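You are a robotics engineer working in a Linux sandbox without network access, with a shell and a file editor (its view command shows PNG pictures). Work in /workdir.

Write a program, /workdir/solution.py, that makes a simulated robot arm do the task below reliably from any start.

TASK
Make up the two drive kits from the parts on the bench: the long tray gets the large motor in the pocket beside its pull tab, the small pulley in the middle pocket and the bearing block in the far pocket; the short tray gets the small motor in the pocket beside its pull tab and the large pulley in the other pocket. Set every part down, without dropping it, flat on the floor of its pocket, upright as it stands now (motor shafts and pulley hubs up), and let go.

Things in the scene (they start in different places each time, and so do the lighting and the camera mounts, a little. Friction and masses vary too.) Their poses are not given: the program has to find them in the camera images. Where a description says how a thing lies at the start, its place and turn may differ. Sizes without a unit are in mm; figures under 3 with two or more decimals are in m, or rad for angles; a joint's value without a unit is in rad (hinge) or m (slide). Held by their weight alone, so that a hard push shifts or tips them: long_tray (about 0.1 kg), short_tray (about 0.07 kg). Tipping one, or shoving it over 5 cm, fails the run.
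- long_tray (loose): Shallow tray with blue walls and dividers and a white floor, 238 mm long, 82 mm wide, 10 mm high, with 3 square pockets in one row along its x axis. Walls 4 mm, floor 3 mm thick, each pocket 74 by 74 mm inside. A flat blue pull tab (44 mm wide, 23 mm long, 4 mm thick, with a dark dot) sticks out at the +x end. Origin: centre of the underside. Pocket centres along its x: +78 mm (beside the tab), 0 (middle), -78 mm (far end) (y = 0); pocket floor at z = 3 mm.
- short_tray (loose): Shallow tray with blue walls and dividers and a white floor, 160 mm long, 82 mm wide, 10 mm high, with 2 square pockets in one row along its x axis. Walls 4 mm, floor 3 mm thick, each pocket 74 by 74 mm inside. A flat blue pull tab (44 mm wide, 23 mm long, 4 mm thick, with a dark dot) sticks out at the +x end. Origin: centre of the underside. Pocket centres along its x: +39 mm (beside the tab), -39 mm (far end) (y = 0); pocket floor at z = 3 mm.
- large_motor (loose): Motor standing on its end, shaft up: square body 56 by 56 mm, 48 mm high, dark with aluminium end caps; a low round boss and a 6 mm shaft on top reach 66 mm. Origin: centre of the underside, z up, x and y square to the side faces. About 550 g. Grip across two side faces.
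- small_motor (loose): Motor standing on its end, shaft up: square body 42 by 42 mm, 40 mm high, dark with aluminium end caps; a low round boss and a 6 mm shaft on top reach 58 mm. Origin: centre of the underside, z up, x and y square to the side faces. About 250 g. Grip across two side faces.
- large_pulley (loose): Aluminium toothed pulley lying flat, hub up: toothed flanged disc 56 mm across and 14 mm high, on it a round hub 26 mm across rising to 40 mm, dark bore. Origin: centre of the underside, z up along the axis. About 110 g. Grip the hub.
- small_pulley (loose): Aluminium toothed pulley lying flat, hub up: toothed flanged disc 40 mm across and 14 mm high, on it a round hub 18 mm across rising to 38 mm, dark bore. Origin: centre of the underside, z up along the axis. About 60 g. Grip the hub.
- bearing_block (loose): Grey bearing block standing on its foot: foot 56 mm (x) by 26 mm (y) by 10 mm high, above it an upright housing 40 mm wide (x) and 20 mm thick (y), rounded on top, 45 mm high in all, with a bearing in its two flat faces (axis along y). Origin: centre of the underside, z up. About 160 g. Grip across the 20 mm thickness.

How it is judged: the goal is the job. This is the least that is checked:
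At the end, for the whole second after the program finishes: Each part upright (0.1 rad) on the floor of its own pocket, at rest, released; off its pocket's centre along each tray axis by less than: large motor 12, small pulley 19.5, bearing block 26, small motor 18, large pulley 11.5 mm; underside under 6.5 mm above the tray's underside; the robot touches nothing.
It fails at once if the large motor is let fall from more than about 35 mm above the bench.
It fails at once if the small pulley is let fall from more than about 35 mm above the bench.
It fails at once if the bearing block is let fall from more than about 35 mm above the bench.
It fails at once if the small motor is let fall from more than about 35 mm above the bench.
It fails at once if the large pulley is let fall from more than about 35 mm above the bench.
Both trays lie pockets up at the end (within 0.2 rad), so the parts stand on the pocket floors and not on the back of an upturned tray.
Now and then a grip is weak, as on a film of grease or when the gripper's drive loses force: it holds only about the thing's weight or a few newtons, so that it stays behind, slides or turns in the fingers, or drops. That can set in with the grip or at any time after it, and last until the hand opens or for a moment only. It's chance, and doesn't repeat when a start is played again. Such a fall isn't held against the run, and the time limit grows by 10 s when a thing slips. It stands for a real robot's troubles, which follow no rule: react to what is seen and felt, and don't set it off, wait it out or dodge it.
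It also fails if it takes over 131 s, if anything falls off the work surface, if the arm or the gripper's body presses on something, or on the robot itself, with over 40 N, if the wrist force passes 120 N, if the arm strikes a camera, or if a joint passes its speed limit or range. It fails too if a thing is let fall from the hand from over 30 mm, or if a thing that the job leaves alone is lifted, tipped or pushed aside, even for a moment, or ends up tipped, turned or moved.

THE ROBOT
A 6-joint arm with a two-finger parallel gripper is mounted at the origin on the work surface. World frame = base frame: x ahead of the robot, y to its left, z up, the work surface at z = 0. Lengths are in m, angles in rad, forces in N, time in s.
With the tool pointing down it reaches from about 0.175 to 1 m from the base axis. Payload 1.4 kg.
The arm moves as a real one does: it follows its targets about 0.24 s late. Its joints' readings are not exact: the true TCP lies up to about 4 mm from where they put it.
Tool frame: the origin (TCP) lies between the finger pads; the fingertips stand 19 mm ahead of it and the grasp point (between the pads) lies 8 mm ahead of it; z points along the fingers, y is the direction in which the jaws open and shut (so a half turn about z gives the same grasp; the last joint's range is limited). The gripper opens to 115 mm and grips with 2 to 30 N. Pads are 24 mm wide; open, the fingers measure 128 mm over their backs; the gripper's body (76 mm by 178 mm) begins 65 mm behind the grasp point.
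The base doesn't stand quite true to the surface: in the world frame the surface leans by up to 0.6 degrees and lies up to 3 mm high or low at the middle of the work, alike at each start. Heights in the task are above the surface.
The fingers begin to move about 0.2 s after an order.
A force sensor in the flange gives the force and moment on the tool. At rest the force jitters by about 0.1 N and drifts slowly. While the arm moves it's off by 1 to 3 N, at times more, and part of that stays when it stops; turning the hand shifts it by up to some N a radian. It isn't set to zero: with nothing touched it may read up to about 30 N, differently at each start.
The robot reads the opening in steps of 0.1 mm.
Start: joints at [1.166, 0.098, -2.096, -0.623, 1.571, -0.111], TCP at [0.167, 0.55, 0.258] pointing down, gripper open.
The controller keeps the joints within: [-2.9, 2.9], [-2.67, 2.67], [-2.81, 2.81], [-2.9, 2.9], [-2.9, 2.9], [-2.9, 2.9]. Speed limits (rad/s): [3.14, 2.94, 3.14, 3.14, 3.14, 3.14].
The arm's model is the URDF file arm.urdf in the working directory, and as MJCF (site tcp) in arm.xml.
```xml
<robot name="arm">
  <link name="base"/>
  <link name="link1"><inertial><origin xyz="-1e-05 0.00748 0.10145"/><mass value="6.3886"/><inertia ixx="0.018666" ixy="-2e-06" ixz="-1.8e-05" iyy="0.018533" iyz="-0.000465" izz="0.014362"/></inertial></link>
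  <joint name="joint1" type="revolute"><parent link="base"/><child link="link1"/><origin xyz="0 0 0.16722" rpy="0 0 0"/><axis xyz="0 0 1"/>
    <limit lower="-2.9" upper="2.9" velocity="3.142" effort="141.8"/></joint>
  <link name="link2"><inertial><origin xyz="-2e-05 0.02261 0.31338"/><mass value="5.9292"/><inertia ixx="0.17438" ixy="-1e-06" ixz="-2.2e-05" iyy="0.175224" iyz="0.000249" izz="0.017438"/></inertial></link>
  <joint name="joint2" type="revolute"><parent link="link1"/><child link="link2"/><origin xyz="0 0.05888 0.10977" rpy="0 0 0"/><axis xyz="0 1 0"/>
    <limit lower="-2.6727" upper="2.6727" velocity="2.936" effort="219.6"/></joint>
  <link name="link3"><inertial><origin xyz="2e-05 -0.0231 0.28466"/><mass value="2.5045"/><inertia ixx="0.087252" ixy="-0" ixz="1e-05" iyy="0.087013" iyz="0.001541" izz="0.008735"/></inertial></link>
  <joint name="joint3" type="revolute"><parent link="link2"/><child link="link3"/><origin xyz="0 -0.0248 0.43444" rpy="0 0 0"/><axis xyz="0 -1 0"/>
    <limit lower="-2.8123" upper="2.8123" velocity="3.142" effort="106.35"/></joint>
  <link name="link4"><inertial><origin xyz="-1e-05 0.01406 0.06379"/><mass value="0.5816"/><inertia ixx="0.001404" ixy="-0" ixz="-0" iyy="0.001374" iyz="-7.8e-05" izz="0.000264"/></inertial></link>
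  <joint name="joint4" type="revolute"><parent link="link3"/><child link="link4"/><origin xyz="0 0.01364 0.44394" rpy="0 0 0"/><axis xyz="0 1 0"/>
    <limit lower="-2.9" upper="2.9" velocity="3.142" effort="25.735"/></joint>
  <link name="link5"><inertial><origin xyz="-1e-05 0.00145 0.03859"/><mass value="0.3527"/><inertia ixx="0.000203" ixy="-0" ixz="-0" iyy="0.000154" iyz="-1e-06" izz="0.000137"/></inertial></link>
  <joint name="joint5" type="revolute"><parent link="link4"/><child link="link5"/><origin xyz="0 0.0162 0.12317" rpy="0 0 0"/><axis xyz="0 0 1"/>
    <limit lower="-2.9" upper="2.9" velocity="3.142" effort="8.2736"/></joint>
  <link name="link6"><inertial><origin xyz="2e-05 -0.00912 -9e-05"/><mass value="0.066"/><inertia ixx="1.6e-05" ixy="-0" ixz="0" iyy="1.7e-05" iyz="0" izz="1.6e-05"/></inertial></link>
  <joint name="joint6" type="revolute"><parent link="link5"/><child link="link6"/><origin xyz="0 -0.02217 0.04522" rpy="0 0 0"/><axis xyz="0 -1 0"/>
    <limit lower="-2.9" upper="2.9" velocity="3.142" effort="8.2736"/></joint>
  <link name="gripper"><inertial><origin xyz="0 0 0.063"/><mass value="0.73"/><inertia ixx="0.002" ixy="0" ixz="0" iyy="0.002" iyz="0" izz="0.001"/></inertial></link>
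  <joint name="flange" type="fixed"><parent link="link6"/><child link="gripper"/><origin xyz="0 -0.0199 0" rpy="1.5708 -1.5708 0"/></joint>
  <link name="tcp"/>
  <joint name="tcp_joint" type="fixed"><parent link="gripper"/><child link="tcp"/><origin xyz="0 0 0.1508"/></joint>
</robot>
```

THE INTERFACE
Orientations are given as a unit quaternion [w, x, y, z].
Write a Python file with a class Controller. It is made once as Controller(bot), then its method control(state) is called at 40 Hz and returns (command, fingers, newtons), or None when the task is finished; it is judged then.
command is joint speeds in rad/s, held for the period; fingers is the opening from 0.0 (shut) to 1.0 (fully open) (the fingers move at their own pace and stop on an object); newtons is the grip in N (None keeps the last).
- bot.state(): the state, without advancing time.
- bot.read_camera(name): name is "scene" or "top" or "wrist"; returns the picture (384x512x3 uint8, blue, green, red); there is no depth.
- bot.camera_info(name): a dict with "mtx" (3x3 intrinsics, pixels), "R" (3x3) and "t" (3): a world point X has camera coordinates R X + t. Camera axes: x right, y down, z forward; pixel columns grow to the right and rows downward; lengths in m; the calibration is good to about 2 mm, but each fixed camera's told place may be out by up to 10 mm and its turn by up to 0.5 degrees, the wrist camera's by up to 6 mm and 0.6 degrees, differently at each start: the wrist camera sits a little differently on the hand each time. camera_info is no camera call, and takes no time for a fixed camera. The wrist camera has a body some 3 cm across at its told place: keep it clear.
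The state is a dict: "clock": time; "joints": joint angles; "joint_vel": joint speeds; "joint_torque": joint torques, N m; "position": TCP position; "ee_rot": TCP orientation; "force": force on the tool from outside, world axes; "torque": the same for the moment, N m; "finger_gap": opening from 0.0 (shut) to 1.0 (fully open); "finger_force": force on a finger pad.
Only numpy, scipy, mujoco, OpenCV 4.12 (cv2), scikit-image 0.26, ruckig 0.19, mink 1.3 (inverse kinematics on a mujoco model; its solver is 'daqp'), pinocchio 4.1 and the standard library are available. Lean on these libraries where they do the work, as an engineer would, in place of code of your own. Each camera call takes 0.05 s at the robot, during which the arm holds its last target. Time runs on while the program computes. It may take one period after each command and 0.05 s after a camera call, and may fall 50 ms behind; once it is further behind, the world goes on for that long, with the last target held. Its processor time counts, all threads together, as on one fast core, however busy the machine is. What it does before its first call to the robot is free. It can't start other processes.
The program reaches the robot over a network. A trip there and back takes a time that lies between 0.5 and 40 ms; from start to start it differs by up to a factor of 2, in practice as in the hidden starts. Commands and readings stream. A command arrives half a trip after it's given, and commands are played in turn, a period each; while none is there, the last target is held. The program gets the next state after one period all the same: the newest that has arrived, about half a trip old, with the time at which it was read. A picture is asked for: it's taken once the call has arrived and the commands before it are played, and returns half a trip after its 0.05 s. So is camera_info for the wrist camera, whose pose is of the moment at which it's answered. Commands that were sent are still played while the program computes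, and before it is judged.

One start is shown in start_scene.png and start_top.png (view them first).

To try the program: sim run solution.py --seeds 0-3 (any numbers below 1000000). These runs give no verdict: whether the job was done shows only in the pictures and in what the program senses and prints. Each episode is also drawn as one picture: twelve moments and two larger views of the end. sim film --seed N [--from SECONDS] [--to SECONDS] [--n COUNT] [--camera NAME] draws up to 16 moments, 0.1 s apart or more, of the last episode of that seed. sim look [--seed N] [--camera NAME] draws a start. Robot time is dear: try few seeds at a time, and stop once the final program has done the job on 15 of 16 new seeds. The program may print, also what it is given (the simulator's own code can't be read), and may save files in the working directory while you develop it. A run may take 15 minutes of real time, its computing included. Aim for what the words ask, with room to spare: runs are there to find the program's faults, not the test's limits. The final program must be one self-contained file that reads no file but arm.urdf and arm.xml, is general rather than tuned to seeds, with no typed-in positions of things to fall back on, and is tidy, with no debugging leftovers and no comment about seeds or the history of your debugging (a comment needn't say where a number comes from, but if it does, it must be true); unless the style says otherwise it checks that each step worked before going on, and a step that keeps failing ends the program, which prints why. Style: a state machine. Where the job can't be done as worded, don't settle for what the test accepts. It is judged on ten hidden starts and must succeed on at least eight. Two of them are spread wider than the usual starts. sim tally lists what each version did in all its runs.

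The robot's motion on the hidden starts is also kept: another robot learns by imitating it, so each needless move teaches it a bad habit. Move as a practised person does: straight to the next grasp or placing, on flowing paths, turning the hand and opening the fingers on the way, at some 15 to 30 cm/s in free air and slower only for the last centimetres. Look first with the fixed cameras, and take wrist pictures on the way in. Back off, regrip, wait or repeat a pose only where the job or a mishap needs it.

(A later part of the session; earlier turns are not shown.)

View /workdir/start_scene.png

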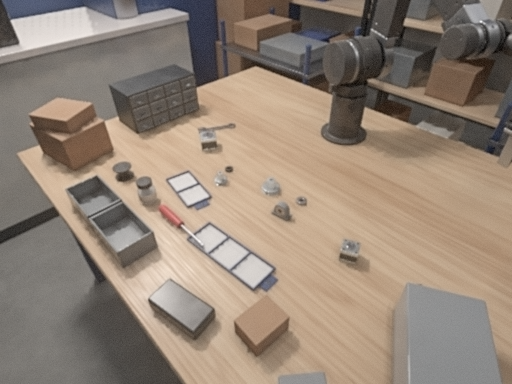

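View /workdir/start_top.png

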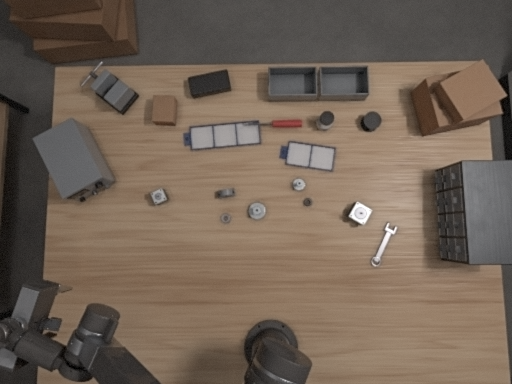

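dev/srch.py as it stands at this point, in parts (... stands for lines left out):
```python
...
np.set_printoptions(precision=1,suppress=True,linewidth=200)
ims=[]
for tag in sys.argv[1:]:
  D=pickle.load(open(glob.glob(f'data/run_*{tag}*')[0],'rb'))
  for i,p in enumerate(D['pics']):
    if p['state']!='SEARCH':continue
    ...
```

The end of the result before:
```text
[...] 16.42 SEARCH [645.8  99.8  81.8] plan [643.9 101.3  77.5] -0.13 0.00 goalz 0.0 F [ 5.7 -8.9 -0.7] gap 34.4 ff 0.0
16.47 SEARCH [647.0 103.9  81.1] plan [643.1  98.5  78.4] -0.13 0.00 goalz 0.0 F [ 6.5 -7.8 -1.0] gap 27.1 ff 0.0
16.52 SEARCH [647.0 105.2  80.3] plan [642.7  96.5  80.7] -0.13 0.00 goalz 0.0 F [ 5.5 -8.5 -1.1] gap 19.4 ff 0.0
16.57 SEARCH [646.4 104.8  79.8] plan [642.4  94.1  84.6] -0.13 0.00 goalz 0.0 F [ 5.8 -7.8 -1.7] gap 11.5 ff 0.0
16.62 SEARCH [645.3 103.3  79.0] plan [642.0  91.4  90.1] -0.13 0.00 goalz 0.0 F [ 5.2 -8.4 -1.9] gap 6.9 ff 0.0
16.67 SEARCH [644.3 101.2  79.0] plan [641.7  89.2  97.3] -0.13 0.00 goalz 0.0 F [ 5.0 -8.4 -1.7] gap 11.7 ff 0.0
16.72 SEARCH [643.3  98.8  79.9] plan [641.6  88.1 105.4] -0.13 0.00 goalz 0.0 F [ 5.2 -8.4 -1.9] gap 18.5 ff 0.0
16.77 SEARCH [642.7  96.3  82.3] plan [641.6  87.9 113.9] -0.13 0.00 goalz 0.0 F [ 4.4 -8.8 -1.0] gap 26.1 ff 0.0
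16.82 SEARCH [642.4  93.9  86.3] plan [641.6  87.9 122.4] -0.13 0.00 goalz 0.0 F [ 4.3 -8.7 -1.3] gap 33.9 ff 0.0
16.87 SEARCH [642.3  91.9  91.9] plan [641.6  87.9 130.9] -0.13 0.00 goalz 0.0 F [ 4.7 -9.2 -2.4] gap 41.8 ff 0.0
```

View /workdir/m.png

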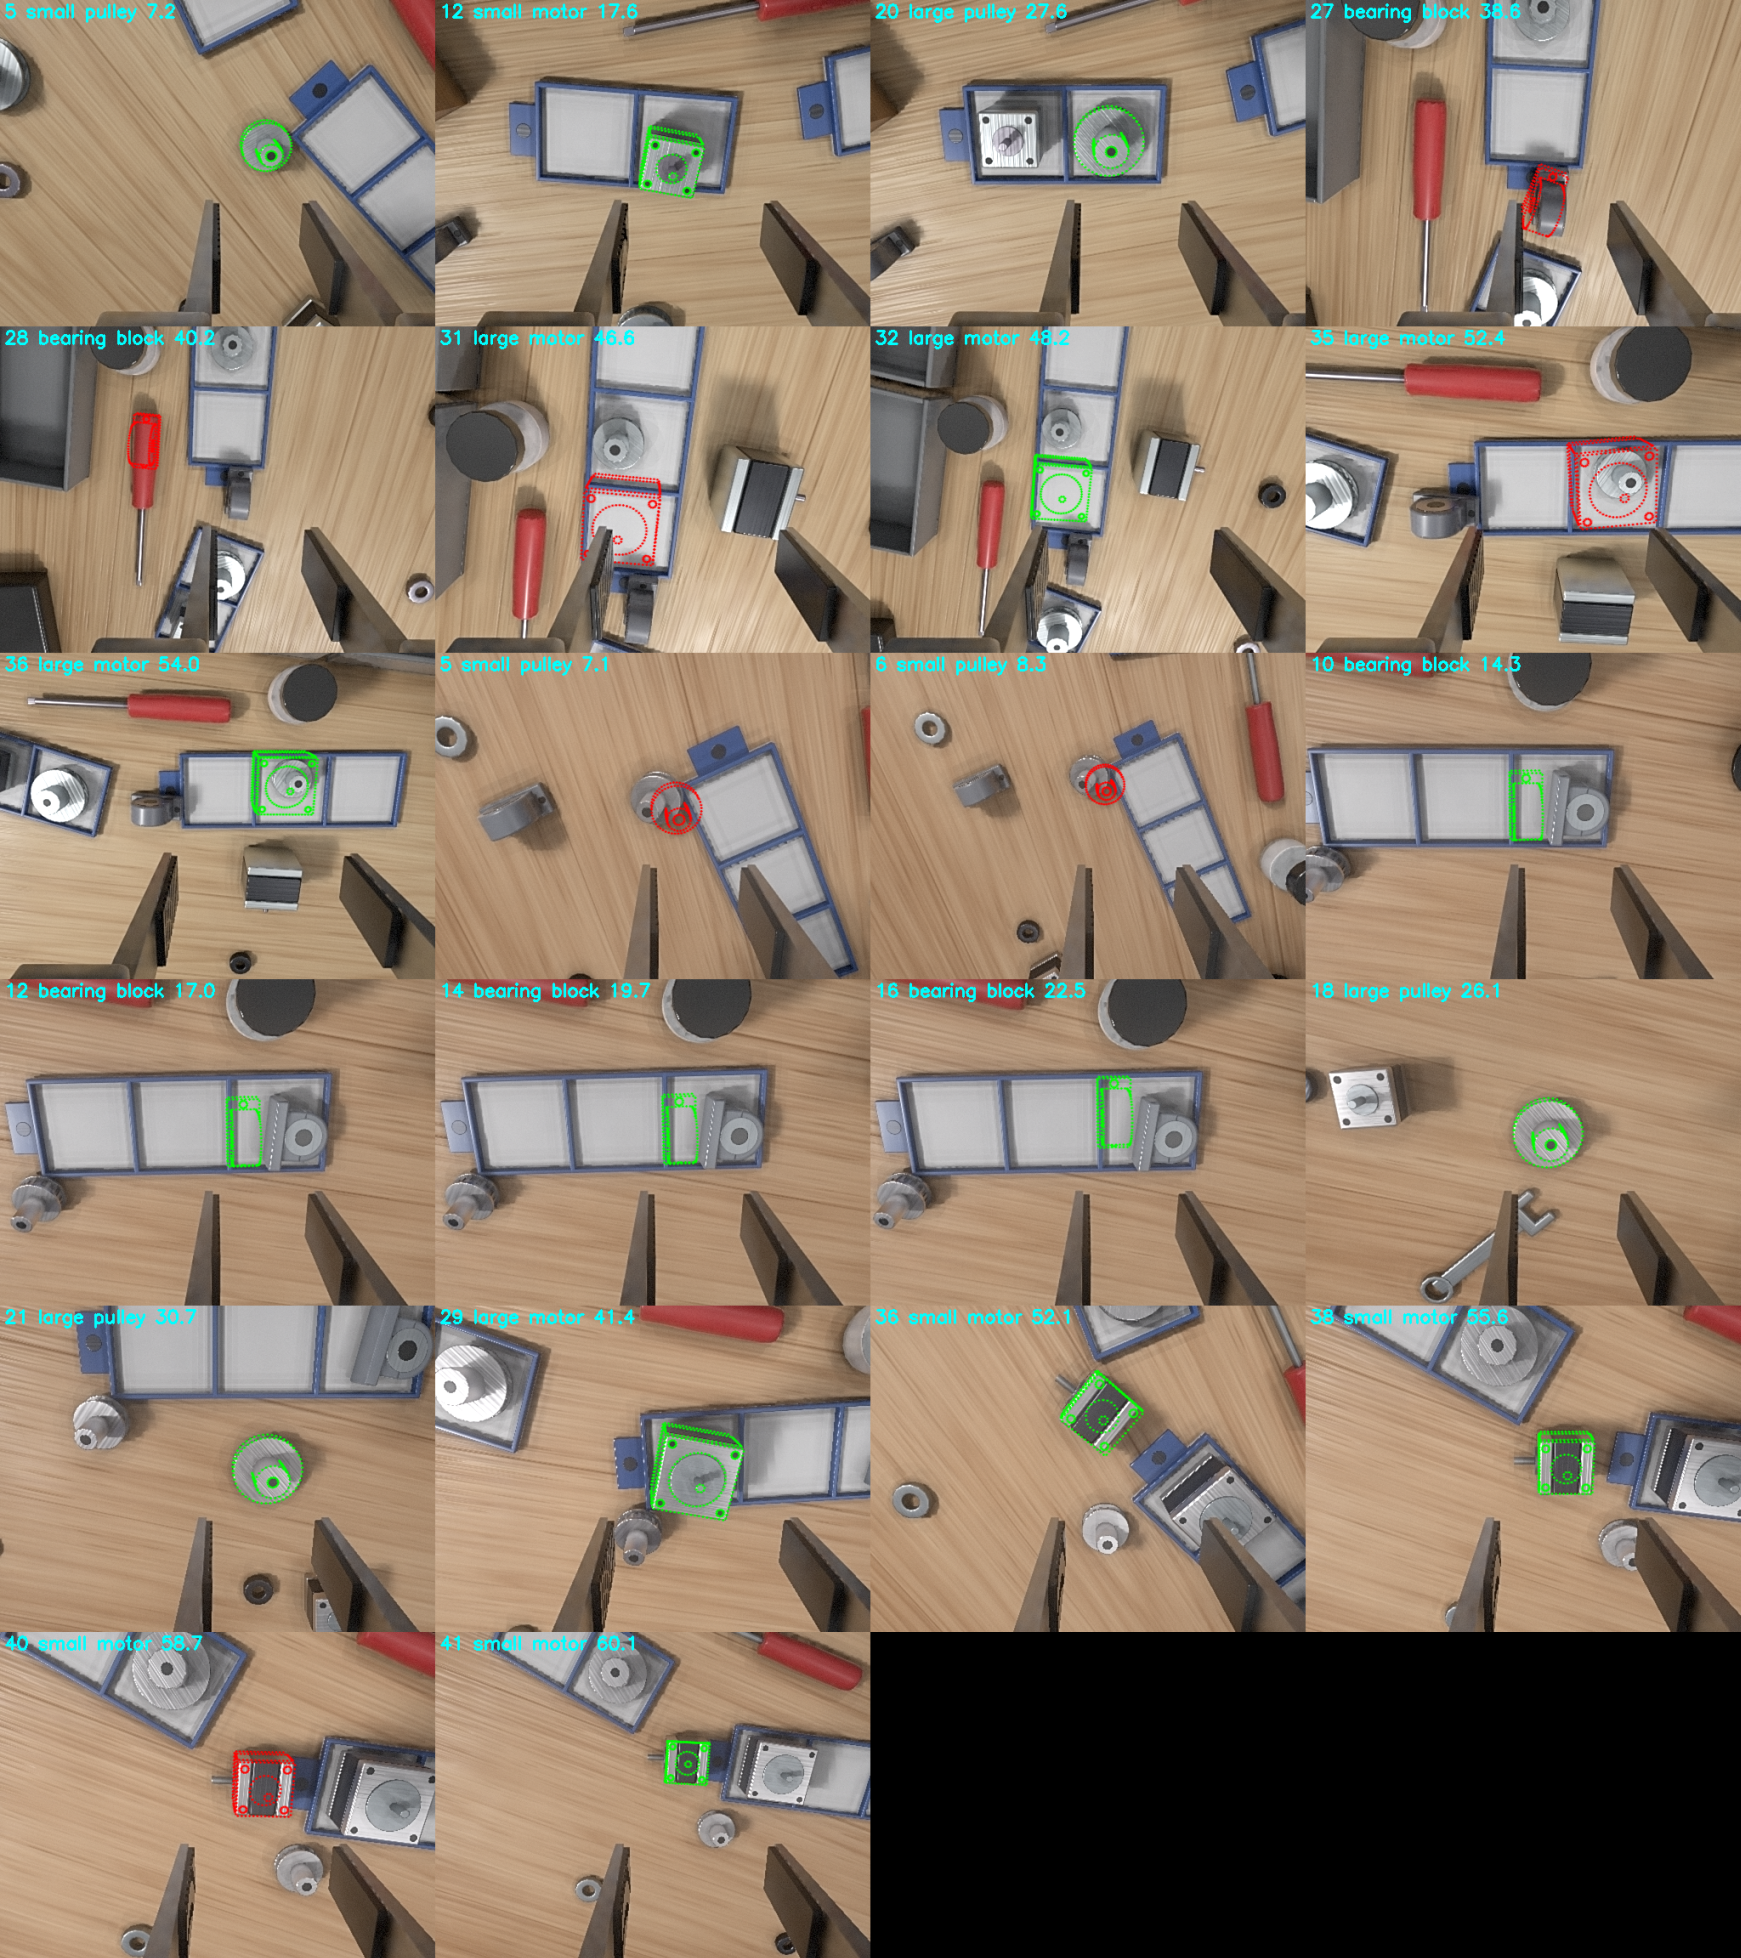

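```bash
cd /workdir; cp solution.py dev/v1.py; python3 - <<'EOF'
s=open('solution.py').read()
def rep(a,b):
    global s
    assert s.count(a)==1,(s.count(a),a); s=s.replace(a,b)
def between(a,b,new):
    global s
    i=s.index(a);j=s.index(b,i) if b else len(s); s=s[:i]+new+s[j:]
rep("CARRY_HEIGHT = 0.050 ","CARRY_HEIGHT = 0.042 ")
rep("MAX_TRIES = 5            # mishaps allowed for each part","MAX_MISHAPS = 6          # with any one part\nTOPPLED = 0.7            # a part tilted more than this lies on its side\nMAX_LEAN = 1.0           # of the hand, beyond which its camera would meet the bench")
rep('''    return Shape([prism(top, (0, 0, -height)), prism(circle(6, height, corners=8), (0, 0, 18))],
                 [top, bottom, *band, *np.stack(band, axis=1), circle(boss, height + 1.5), *screws,
                  circle(6, height + 18, corners=8)], [top])
''','''    shaft, drop = circle(6, height + 18), (0, 0, -16)
    return Shape([prism(top, (0, 0, -height)), prism(shaft[::3], drop)],
                 [top, bottom, *band, *np.stack(band, axis=1), circle(boss, height + 1.5), *screws, shaft[::3]],
                 [top], rulings_of(shaft, (0, 0, height + 18), drop))
''')
rep('''    @cached_property
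    def greyness''','''    def without(self, solids):
        """The same picture with the edges on and around the given solids wiped out."""
        keep = np.ones(self.light.shape, np.float32)
        for solid in solids:
            if self.pose.inv(solid)[:, Z].min() > 0.02:
                paint(keep, self.project(solid), 0)
        keep = cv2.erode(keep, disc(5))
        view = copy.copy(self)
        view.gradient, view.directions = [g * keep for g in self.gradient], self.directions * cv2.pyrDown(keep)
        return view

    @cached_property
    def greyness''')
between("        swept, fitted = [], [self.fit","\n\nON_BENCH",'''        for span, count in [(reach, keep)] if reach < 0.04 else [(reach, 4 * keep), (0.012, keep)]:
            swept = []
            for guess in guesses:
                swept.append(self.sweep(shape, guess, span))
                if len(swept) % 3 == 0:
                    yield
            guesses = [guesses[0], *(pose for _, pose in sorted(swept, key=lambda result: -result[0])[:count])]
        fits = [self.fit(shape, guess, spread) for guess in guesses]
        yield
        support, pose = best(fits)
        if looser is not None:
            loose = best(self.fit(shape, start, looser) for start in ([pose] if keep <= 2 else [p for _, p in fits]))
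            if loose[0] > support + 0.08:
                return loose
        return support, pose
''')
between("class Part(Thing):","    @property\n    def opening",'''class Part(Thing):
    """period: the turn after which the part looks the same (0 if round); widths: between the pads when it stands and
    when it lies; tips: the fingertips' usual and greatest height on it; pocket: along its tray. Lengths in mm."""

    def __init__(self, name, shape, period, widths, tips, grip, tray, pocket, bright=True):
        super().__init__(name, shape)
        self.period, self.grip, self.tray, self.bright = period, grip, tray, bright
        self.widths, self.tips = np.array(widths) * MM, np.array(tips) * MM
        self.pocket = np.array([pocket, 0, 3]) * MM
        self.width = self.widths[0]  # of the present grasp
        self.done = False
        self.mishaps = []

    def yaws(self, step):
        return np.arange(0, self.period - 1e-6, step) if self.period else [0.0]

    def landings(self, z):
        """The ways it may lie after a fall, about its last known place: leaning on something, or on its side."""
        circle_of = np.linspace(0, 2 * np.pi, 32, endpoint=False)
        turns = [turn((0, 0, yaw)) @ turn(0.22 * np.array([np.cos(a), np.sin(a), 0]))
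                 for yaw in self.yaws(0.2) for a in circle_of[::8 if self.period else 4]]
        turns += [turn((0, 0, yaw)) @ turn((tilt, 0, 0))
                  for yaw in circle_of for tilt in ((1.57,) if self.period else (1.57, 2.05))]
        for R in turns:
            corners = self.shape.corners @ R.T
            yield Pose((*(self.middle[:2] - corners[:, :2].mean(axis=0)), z - corners[:, Z].min()), R)

    @property
    def middle(self):
        return self.pose((0, 0, 0.02))

    @property
    def toppled(self):
        return self.pose.tilt > TOPPLED

''')
between("            Part('large motor'","        self.clutter = self.heights",'''            Part('large motor', motor_shape(56, 48, 40.5), np.pi / 2, (56, 56), (16, 33), 30, long, 78),
            Part('small pulley', pulley_shape(40, 18, 38), 0, (18, 18), (19, 26), 20, long, 0),
            Part('bearing block', block_shape(), np.pi, (20, 40), (16, 31), 25, long, -78, bright=False),
            Part('small motor', motor_shape(42, 40, 23), np.pi / 2, (42, 42), (15, 27), 25, short, 39),
            Part('large pulley', pulley_shape(56, 26, 40), 0, (26, 26), (19, 28), 20, short, -39)]
''')
rep('''            return above + 0.4 * edges + 0.5 * max(side, 0.75), pose
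''','''            face = self.covered(top, [pose(shape.tops[0])]) > 0
            dullness = np.clip(wood - 0.2 - np.percentile(top.light[face], 25), 0, 0.4) if part.bright else 0
            return above + 0.4 * edges + 0.5 * max(side, 0.75) - 0.4 * dullness, pose
''')
rep("        on_trays = self.covered(","        wood = top.bench_level(top.light)\n        on_trays = self.covered(")
rep('''            for view, mask in ((top, cv2.morphologyEx(above, cv2.MORPH_OPEN, disc(int(width) | 1))), (scene, side)):
''','''            wide = cv2.morphologyEx(above, cv2.MORPH_OPEN, disc(int(width) | 1))
            for view, mask in ((top, wide), (scene, side)) if z > 0.01 else ((top, wide),):
''')
between("    def floor(","\n\n# ------",'''    def floor(self, places, points):
        """For each hand place, the TCP height at which the first of the points (in the tool frame) would touch."""
        places = np.atleast_2d(places)
        upended = np.exp(1j * places[:, PITCH])[:, None] * (points[:, X] - 1j * points[:, Z])
        spots = (places[:, X] + 1j * places[:, Y])[:, None] \\
            + np.exp(1j * places[:, YAW])[:, None] * (upended.real - 1j * points[:, Y])
        rows, columns = (np.rint((values - low) / self.CELL).astype(int).clip(0, count - 1)
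                         for values, low, count in zip((spots.real, spots.imag), self.CORNER, self.CELLS))
        return (self.heights[rows, columns] - upended.imag).max(axis=1) + self.bias[Z]


def patch(x, y, z, half_x, half_y, spacing):
    """Points that cover a level rectangle."""
    axes = [np.linspace(c - h, c + h, int(2 * h / spacing) + 2) for c, h in ((x, half_x), (y, half_y))]
    return np.stack(np.meshgrid(*axes, [z]), axis=-1).reshape(-1, 3)


def hand_points(gap, margin):
    """Points on the leading faces of the fingers (and the gap between), the gripper's body and the camera."""
    return np.vstack([patch(0, 0, FINGERTIP, 0.012 + margin, gap / 2 + 0.008 + margin, 0.005),
                      patch(0, 0, -0.057, 0.038 + margin, 0.089 + margin, 0.015),
                      patch(0.081, -0.021, -0.114, 0.015 + margin, 0.015 + margin, 0.015)])
''')
between("        if self.state in (State.APPROACH","    def report",'''        if self.state in (State.APPROACH, State.GRIP) and self.arm.plan[0, Z] < self.arm.hand.p[Z] \\
                and len(self.arm.states) > 12 and self.arm.force()[Z] - self.arm.force(4, 12)[Z] > BUMP_FORCE:
            self.arm.hold_here()
            return self.mishap('the hand bumped into something on the way to it')
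        return None

''')
between("    def mishap(","    # ------------------------------------------------------------ states",'''    def mishap(self, text, remedy=State.SEARCH):
        """Notes what went wrong, and returns the state that deals with it."""
        self.report(f'{self.part.name}: {text}')
        self.part.mishaps.append(text)
        if self.held is not None and remedy is State.SEARCH:
            x, y, _ = self.arm.hand_at(self.arm['clock'] - 0.05)(self.held.p)
            self.part.pose = Pose.upright(x, y, self.bench.bias[Z], self.part.pose.yaw)
            self.held = None
        if self.held is None and len(self.part.mishaps) >= MAX_MISHAPS:
            return State.GIVE_UP
        return remedy

''')
rep("    FINISH = auto()\n","    FINISH = auto()\n    GIVE_UP = auto()\n")
rep("if not part.done and part.mishaps < MAX_TRIES]","if not part.done]")
rep("        self.grasp_yaw = None\n","")
between("    def approach(","    # ------------------------------------------------------------ seeing",'''    def approach(self):
        """Travels to above the part and fixes it with the wrist camera on the way in."""
        arm, part = self.arm, self.part
        self.goal = self.plan_grasp()
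        yield
        self.bench.draw()
        self.travel(self.goal, self.bench.bias[Z] + VIEW_HEIGHT, hand_points(max(part.opening, arm.gap), 0.012))
        while arm.moving and arm.hand.p[Z] < self.bench.bias[Z] + 0.085:
            yield
        arm.opening = part.opening
        yield from self.arrive()
        yaws = (0, -0.13, 0.13, -0.26, 0.26) if part.period else (0,)
        guesses = [part.pose.nudged(rotvec=(0, 0, yaw)) for yaw in yaws]
        for _ in range(2):
            view = yield from self.look()
            support, pose = yield from view.locate(part.shape, guesses, 0.015 if self.bench.errors else 0.032, LEVEL)
            if support > GOOD_FIT:
                self.bench.update(part, pose)
                return State.GRIP
            yield from self.settle()
        return self.mishap('is not where it was expected')

    def grip(self):
        """Comes down around the part, closes, and checks the width between the pads."""
        arm, part = self.arm, self.part
        self.goal = self.plan_grasp(reluctance=3)
        arm.opening = part.opening
        self.bench.draw()
        self.descend(self.goal, hand_points(part.opening, 0.012))
        while arm.moving or (np.linalg.norm(arm.hand.p - self.goal[:3]) > 0.012 and arm.speed > 0.01):
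            yield
        arm.opening, arm.grip = 0, part.grip
        for waited in np.arange(0, 1.2, DT):
            yield
            still = abs(arm.gap - arm.states[-3]['finger_gap'] * FULL_GAP) < 0.3 * MM
            if waited > 0.3 and still and arm['finger_force'] > 1:
                break
        if abs(arm.gap - part.width) > 2.5 * MM:
            return self.mishap(f'the fingers closed to {arm.gap / MM:.1f} mm, which is not its width')
        self.held = self.squared(arm.hand.inv @ part.pose)
        return State.PUT_DOWN if part.toppled else State.LIFT

    def lift(self):
        """Sets off for the pocket, and looks whether the part comes along."""
        start, gripped = self.arm.hand.p[Z], self.held
        self.goal, self.bound_for_pocket = self.plan_seating(), True
        self.carry_to(self.goal)
        for _ in self.settle():
            if self.arm.hand.p[Z] > start + 0.012:
                break
            yield
        view = yield from self.look()
        if not (yield from self.see_held(view)):
            return self.mishap('is not to be seen in the fingers', State.PUT_DOWN)
        slide = self.held.p[Z] - gripped.p[Z]
        if slide > 8 * MM:
            return self.mishap(f'slid {slide / MM:.0f} mm in the fingers', State.PUT_DOWN)
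        return State.CARRY

    def carry(self):
        """Fixes the tray, and the part in the hand, on the way in."""
        part = self.part
        yield from self.arrive()
        for reach in (0.018, 0.035, 0.06):
            view = yield from self.look()
            before = self.held.p[Z]
            if (yield from self.see_held(view)) and self.held.p[Z] > before + 3 * MM:
                self.arm.add(rise(self.held.p[Z] - before))
            if (yield from self.see_tray(view, part.tray, [(part.shape, view.hand @ self.held)], reach)):
                self.goal = self.plan_seating(reluctance=20)
                return State.SET_DOWN
            self.arm.add(rise(0.03))
            yield from self.settle()
        return self.mishap(f'the {part.tray.name} is not where it was expected', State.PUT_DOWN)

    def put_down(self):
        """Takes a badly held or toppled part to the nearest free spot, to stand there and be gripped afresh."""
        self.arm.brake()
        self.goal, self.bound_for_pocket = self.plan_resting(), False
        if sideways(self.goal - self.arm.goal) > 0.03:
            self.carry_to(self.goal)
        yield
        return State.SET_DOWN

    def set_down(self):
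        """Lowers the part, slowly for the last millimetres, until it is felt to rest."""
        arm = self.arm
        self.descend(self.goal + (0, 0, 3 * MM, 0, 0), self.loaded_points(self.part.width, 0.004))
        arm.add(rise(-11 * MM, CREEP), max(len(arm.plan) - 5, 0))
        for _ in self.settle():
            yield
            push = arm.force(0, 2)[Z] - arm.force(5, 13)[Z]
            low = len(arm.plan) * DT < 1 and arm.hand.p[Z] < self.goal[Z] + 4 * MM
            if push > (TOUCH_FORCE if low else BUMP_FORCE):
                arm.hold_here()
                break
        return State.RELEASE

    def release(self):
        """Lets go, and checks how the part stands as the hand starts to rise."""
        arm, part = self.arm, self.part
        left = arm.hand @ self.held
        part.pose, self.held = Pose.upright(*left.p, left.yaw), None
        arm.opening = part.opening
        for _ in range(round(1.0 / DT)):
            yield
            if arm.gap > part.width + 8 * MM:
                break
        else:
            return self.mishap('the fingers do not open', State.GIVE_UP)
        view = yield from self.look()
        if self.bound_for_pocket:
            arm.add(rise(self.bench.bias[Z] + VIEW_HEIGHT - arm.goal[Z]))
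            yield from self.see_tray(view, part.tray, [(part.shape, part.pose)])
        support, pose = yield from view.locate(part.shape, [part.pose], 0.010, LEVEL, ASKEW)
        if support < GOOD_FIT:
            return self.mishap('is not to be seen where it was let go')
        part.pose = pose
        if self.bound_for_pocket:
            return self.book_seated() if part.seated else self.mishap('does not stand right in its pocket')
        if len(part.mishaps) >= MAX_MISHAPS:
            return State.GIVE_UP
        return State.APPROACH if abs(arm.goal[PITCH]) > 0.1 else State.GRIP

    def search(self):
        """Rises above where the part was last known, and looks for it all around."""
        arm, part = self.arm, self.part
        arm.brake()
        arm.opening = max(part.opening, arm.gap)
        for height, reach in ((0.16, 0.07), (0.24, 0.12)):
            self.bench.draw()
            self.goal = np.array([*part.middle[:2], 0, arm.goal[YAW], 0])
            self.travel(self.goal, height, hand_points(arm.opening, 0.012), glide=False)
            while arm.moving and arm.hand.p[Z] < 0.11:
                yield
            arm.opening = FULL_GAP  # out of the camera's way
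            yield from self.settle()
            view = yield from self.look()
            yield from self.check_neighbours(view)
            support, pose = yield from self.see_fallen(view, reach)
            if support > GOOD_FIT:
                self.bench.update(part, pose)
                return self.book_seated() if part.seated else State.GRIP
        if part.seen_close or not part.other_guesses:
            return self.mishap('cannot be found', State.GIVE_UP)
        part.pose = part.other_guesses.pop(0).nudged(self.bench.bias)
        return State.APPROACH

    def finish(self):
        yield from self.withdraw()
        self.report('both kits are made up')
        return State.STOPPED

    def give_up(self):
        self.arm.opening = self.part.opening
        yield from self.settle()
        yield from self.withdraw()
        self.report(f'stopping, the job is not done. {self.part.name}: {self.part.mishaps[-1]}')
        return State.STOPPED

    def book_seated(self):
        self.part.done = True
        x, y, _ = self.part.seat_error / MM
        self.report(f'{self.part.name}: seated, {x:+.1f} and {y:+.1f} mm off the centre')
        return State.CHOOSE

''')
rep('''        def near(thing):
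            return thing.seen_close and np.linalg.norm(thing.pose.p - self.part.pose.p) < 0.13

        for tray in filter(near, self.bench.trays):
            yield from self.see_tray(view, tray, [], reach=0.03)
''','''        def near(thing):
            return np.linalg.norm(thing.pose(thing.shape.corners) - self.part.middle, axis=1).min() < 0.1

        for tray in filter(near, self.bench.trays):
            yield from self.see_tray(view, tray, [], reach=0.035)
''')
rep('''    def see_held(''','''    def see_fallen(self, view, reach):
        """Looks for the part among the edges that nothing else accounts for: first upright, then any way up."""
        part, bench = self.part, self.bench
        view = view.without(thing.pose(solid) for thing in bench.trays + bench.parts if thing is not part
                            for solid in thing.shape.solids)
        upright = [Pose.upright(*part.middle[:2], bench.bias[Z], yaw) for yaw in part.yaws(0.17)]
        support, pose = yield from view.locate(part.shape, upright, reach, LEVEL, ASKEW, keep=3)
        if support < 0.62:
            fallen = yield from view.locate(part.shape, list(part.landings(bench.bias[Z])), reach, ASKEW, keep=8)
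            if fallen[0] > support + 0.04:
                return fallen
        return support, pose

    def see_held(''')
between("    def squared(","    # ------------------------------------------------------------ planning",'''    def squared(self, pose):
        """A pose in the tool frame as the closing jaws leave it: centred, and square to the pads."""
        level = turn((0, -lean_of(pose), 0)) @ np.diag([1, -1, -1])
        yaw = Pose(R=level.T @ pose.R).yaw
        return Pose(pose.p * (1, 0, 1), level @ turn((0, 0, yaw - wrap(yaw, np.pi / 2) * bool(self.part.period))))

''')
rep('''def wrist_joint(xy, yaw):
    """About where the last joint stands with the hand pointing down at xy."""
    return np.arctan2(xy[Y], xy[X]) - 0.064 / np.hypot(xy[X], xy[Y]) - yaw
''','''def wrist_joint(places):
    """About where the last joint stands at each hand place."""
    x, y = places[..., X], places[..., Y]
    return np.arctan2(y, x) - ARM_OFFSET / np.hypot(x, y) - places[..., YAW]


def stoop(places):
    """How far the hand leans towards the base at each place, which lowers the wrist towards the bench."""
    return np.maximum(np.sin(places[..., PITCH]) * np.cos(wrist_joint(places)), 0)


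def lean_of(held):
    """The hand's lean that brings a part, at this pose in the tool frame, upright."""
    return np.arctan2(held.R[X, Z], -held.R[Z, Z])
''')
rep("ARM_LAG = 0.24\n","ARM_OFFSET = 0.064       # of the hand from the plane through the base's axis in which the arm bends\nARM_LAG = 0.24\n")
rep('''    @property
    def goal(self):''','''    @property
    def speed(self):
        a, b = self.states[-3], self.states[-1]
        return np.linalg.norm(b['position'] - a['position']) / max(b['clock'] - a['clock'], DT)

    @property
    def goal(self):''')
between("    def crowding(","    def travel(",'''    def withdraw(self):
        self.arm.add(rise(max(self.bench.bias[Z] + VIEW_HEIGHT - self.arm.goal[Z], 0)))
        yield from self.settle()

    def crowding(self, places):
        """For each hand place, a cost that grows as the open hand comes closer to other things."""
        cost = 0
        for margin, weight in ((0, 20), (0.005, 4), (0.012, 1)):
            excess = self.bench.floor(places, hand_points(self.part.opening, margin)) + 3 * MM - places[:, Z]
            cost = cost + weight * (excess > 0) * (1 + excess / 0.1)
        return cost

    def cheapest(self, places, cost, reluctance):
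        """The hand place with the least cost, adding that of crowding and of turning the wrist."""
        wrist = wrist_joint(places)
        cost = cost + self.crowding(places) + reluctance * np.abs(places[:, YAW] - self.arm.goal[YAW])
        return places[(cost + 0.25 * wrist ** 2 + 1000 * (np.abs(wrist) > WRIST_TURN)).argmin()]

    @staticmethod
    def hand_yaws(xy, yaw, period):
        """The hand's turns that are square to a thing at xy and within the wrist's range."""
        yaws = yaw + np.arange(-2 * np.pi, 2 * np.pi, period or np.pi / 12)
        return yaws[np.abs(wrist_joint(np.array([*xy[:2], 0, 0, 0])) - yaws) < WRIST_TURN]

    def plan_grasp(self, reluctance=1):
        """The hand place for gripping the part: low on it, clear of other things, and with little turning.

        The hand leans with a leaning part. For a toppled one it leans about half as far, so that leaning as far
        the other way stands the part up.
        """
        part, axis = self.part, self.part.pose.R[:, Z]
        self.bench.draw(without=part)
        part.width = part.widths[int(part.toppled)]
        if part.toppled or (not part.period and part.pose.tilt > 0.1):
            yaws = self.hand_yaws(part.middle, np.arctan2(axis[Y], axis[X]), np.pi)
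        else:
            yaws = self.hand_yaws(part.middle, part.pose.yaw if part.period else self.arm.goal[YAW], part.period)
        tips = part.pose((0, 0, part.tips[0] + 7 * MM * part.toppled))
        extras = np.array([0, 4, 8, 12]) * MM if part.toppled else part.tips - part.tips[0]
        places = []
        for yaw in yaws:
            lean = -np.arctan2(axis[X] * np.cos(yaw) + axis[Y] * np.sin(yaw), axis[Z]) * (part.pose.tilt > 0.1)
            if part.toppled:
                lean = np.sign(lean) * (0.8 - 0.3 * stoop(np.array([*tips, yaw, np.sign(lean) * 0.8])))
            tcp = tips - Pose.of_hand([0, 0, 0, yaw, lean])((0, 0, FINGERTIP))
            places += [[*tcp[:2], tcp[Z] + extra, yaw, lean] for extra in extras]
        return self.cheapest(np.array(places), 80 * np.tile(extras, len(yaws)), reluctance)

    def standing_places(self, spots, yaws):
        """The hand places that stand the held part upright on each spot, with each turn of the hand."""
        lean = np.clip(lean_of(self.held), -MAX_LEAN, MAX_LEAN)
        lean = lean if abs(lean) > 0.06 else 0.0
        offsets = [Pose.of_hand([0, 0, 0, yaw, lean])(self.held.p) for yaw in yaws]
        return np.array([[*(spot - offset), yaw, lean] for spot in spots for yaw, offset in zip(yaws, offsets)])

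    def plan_seating(self, reluctance=1):
        """The hand place that stands the held part in the middle of its pocket, square to the tray."""
        part = self.part
        self.bench.draw(without=part)
        square = (part.tray.pose.yaw, np.pi / 2) if part.period else (self.arm.goal[YAW], 0)
        return self.cheapest(self.standing_places([part.seat], self.hand_yaws(part.seat, *square)), 0, reluctance)

    def plan_resting(self):
        """The hand place that stands the held part where it was taken from, if near, or on bare bench nearby."""
        part, here = self.part, self.arm.goal
        self.bench.draw(without=part)
        if part.pose.tilt < 0.1 and np.linalg.norm(here[:2] - part.pose.p[:2]) < 0.03:
            return self.standing_places([part.pose.p], [here[YAW]])[0]
        spots = patch(*here[:2], self.bench.bias[Z], 0.15, 0.15, 0.03)
        spots = spots[np.abs(np.hypot(spots[:, X], spots[:, Y]) - 0.5) < 0.2]
        places = self.standing_places(spots, self.hand_yaws(here, here[YAW], np.pi / 3) if part.toppled else [here[YAW]])
        under = self.bench.floor(places, self.load_points(0.015)) - places[:, Z]
        cost = 50 * (under > under.min() + 3 * MM) + 30 * np.linalg.norm(places[:, :2] - here[:2], axis=1)
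        cost += 30 * stoop(places)
        shortlist = cost.argsort()[:120]
        return self.cheapest(places[shortlist], cost[shortlist], 1)

    def load_points(self, margin):
        """Points on the held part's underside and corners, in the tool frame."""
        corners = self.part.shape.corners
        return self.held(np.vstack([patch(0, 0, 0, *(corners[:, :2].max(axis=0) + margin), 0.006), corners]))

    def loaded_points(self, gap, margin):
        return np.vstack([hand_points(gap, margin), self.load_points(margin)])

    def carry_to(self, goal):
        self.travel(goal, goal[Z] + CARRY_HEIGHT, self.loaded_points(self.part.width, 0.010))

''')
open('solution.py','w').write(s)
EOF
OMP_NUM_THREADS=1 python3 dev/t10.py | sed 's/np.float64//g' | head -11
cat > dev/t11.py <<'EOF'
import sys;sys.path.insert(0,'.')
from solution import *
import pickle,glob,time
np.set_printoptions(precision=2,suppress=True,linewidth=200)
def run(g):
    try:
        while 1:next(g)
    except StopIteration as e:return e.value
ims=[]
for tag in sys.argv[1:]:
  D=pickle.load(open(glob.glob(f'data/run_*{tag}*')[0],'rb'));K=D['info']['wrist']['mtx'];M=Pose(*D['mount'])
  C=Controller(None);B=C.bench
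  B.survey(*[View(D['pics'][i]['im'],D['info'][n]['mtx'],Pose(D['info'][n]['t'],D['info'][n]['R']).inv) for i,n in enumerate(('top','scene'))])
  T={t.name:t for t in B.parts+B.trays}
  for i,p in enumerate(D['pics']):
    R=[r for r in D['rec'] if r['pic']==i]
    if not R:continue
    if p['state']=='SEARCH':
        for r in R:
            if 'tray' in r['name'] and r['support']>.45: B.update(T[r['name']],Pose(r['p'],r['R']))
        r=R[-1];C.part=T[r['name']];H=Pose(*p['hand']);C.part.pose=Pose.upright(*H.p[:2],B.bias[2],0)
        V=View(p['im'],K,H@M,[(s,H@Pose((0,k*p['st']['finger_gap']*.115/2,0))) for k,s in FINGERS.items()])
        t=time.process_time();run(C.check_neighbours(V));s,P=run(C.see_fallen(V,.07 if H.p[2]<.2 else .12))
        print(i,r['name'],round(s,2),P.p*1e3,P.R[:,2],round(time.process_time()-t,1));C.part.pose=P
        im=cv2.convertScaleAbs(p['im'],alpha=1.25)
        for q in V.edges(C.part.shape,P)[1]: cv2.circle(im,tuple(np.rint(q*16).astype(int)),12,(0,255,0) if s>.45 else (0,0,255),-1,cv2.LINE_AA,4)
        cv2.putText(im,f"{i} {r['name']} {s:.2f}",(5,20),0,.7,(255,255,0),2);ims.append(im)
    elif p['state'] in('APPROACH','RELEASE','CARRY'):
        for r in R:
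            if r['support']>.6 and ('tray' in r['name'] or p['state']!='CARRY'): B.update(T[r['name']],Pose(r['p'],r['R']))
while len(ims)%4: ims.append(ims[0]*0)
cv2.imwrite('m.png',cv2.resize(np.vstack([np.hstack(ims[i:i+4]) for i in range(0,len(ims),4)]),None,fx=.85,fy=.85,interpolation=cv2.INTER_AREA))
EOF
OMP_NUM_THREADS=1 python3 dev/t11.py 16917906 16917903
```

View /workdir/m.png

```text
tray yaw 77.77652235064055 104.15215703210853 tray score 1.5648455432867006 part score min [1.51 1.45 1.45 1.48 1.49]
125 [1.58 1.46 1.52 1.54 1.56] [0.23 0.   0.12 0.18 0.22]
25 [1.57 1.57 1.53 1.61 1.52] [0.16 0.22 0.14 0.16 0.02]
68 [1.6  1.56 1.45 1.57 1.54] [0.26 0.1  0.05 0.17 0.17]
15 [1.59 1.59 1.59 1.58 1.55] [0.16 0.19 0.22 0.14 0.05]
98 [1.54 1.48 1.52 1.58 1.59] [0.24 0.06 0.12 0.19 0.19]
152 [1.54 1.53 1.51 1.57 1.5 ] [0.13 0.15 0.14 0.14 0.06]
84 [1.61 1.58 1.55 1.6  1.54] [0.17 0.17 0.2  0.15 0.06]
52 [1.62 1.49 1.55 1.49 1.56] [0.33 0.07 0.13 0.13 0.25]
53 [1.59 1.55 1.48 1.54 1.6 ] [0.21 0.09 0.07 0.19 0.18]
[((0.506), 116), ((0.512), 32), ((0.512), 52), ((0.513), 154), ((0.522), 12), ((0.523), 109), ((0.524), 155), ((0.532), 140)] [((-0.492), 143), ((-0.483), 89), ((-0.475), 161), ((-0.474), 37), ((-0.468), 141), ((-0.465), 33), ((-0.461), 3), ((-0.461), 114)]
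5 small pulley 0.71 [599.02 -38.78  -4.33] [0. 0. 1.] 0.2
12 small motor 0.56 [635.34  93.42  -6.72] [-0. -0.  1.] 1.1
20 large pulley 0.59 [642.53  86.73  -4.31] [-0. -0.  1.] 0.5
27 bearing block 0.5 [586.55  34.56   7.77] [-0.84 -0.55  0.01] 1.1
28 bearing block 0.92 [508.97  52.12   8.01] [ 0.81  0.58 -0.01] 1.6
31 large motor 0.5 [ 553.44 -143.14   12.85] [1.   0.03 0.02] 1.3
32 large motor 0.4 [691.57  -2.78  21.72] [ 1.   -0.01  0.07] 1.9
35 large motor 0.5 [ 556.91 -145.87   19.92] [1.   0.04 0.06] 1.2
36 large motor 0.64 [ 603.17 -144.88   19.  ] [-1.   -0.05 -0.05] 1.9
5 small pulley 0.69 [572.74  46.42   2.66] [-0.27 -0.01  0.96] 0.5
6 small pulley 0.67 [573.24  46.28   1.32] [-0.28 -0.02  0.96] 0.7
10 bearing block 0.42 [ 588.65 -213.95    2.17] [-0.24  0.02  0.97] 1.0
12 bearing block 0.58 [ 568.46 -204.54    2.77] [0.14 0.2  0.97] 1.1
14 bearing block 0.53 [ 592.63 -200.83    1.71] [-0.25  0.04  0.97] 1.0
16 bearing block 0.38 [ 569.63 -100.3     8.63] [ 0.04 -1.    0.06] 1.0
18 large pulley 0.61 [ 453.88 -320.21   -4.33] [ 0. -0.  1.] 0.4
21 large pulley 0.38 [572.68 -90.94  27.34] [-0.78 -0.23 -0.58] 0.6
29 large motor 0.51 [635.28   7.22  -5.07] [-0. -0.  1.] 1.5
36 small motor 0.71 [597.95 136.51   5.65] [ 0.33 -0.94  0.05] 1.3
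38 small motor 0.56 [601.8  124.69   7.75] [ 0.36 -0.93  0.05] 1.4
40 small motor 0.51 [574.8  -36.57  12.45] [-0.67  0.74 -0.03] 1.3
41 small motor 0.57 [596.36  81.12  14.49] [ 0.94  0.31 -0.15] 1.7
```

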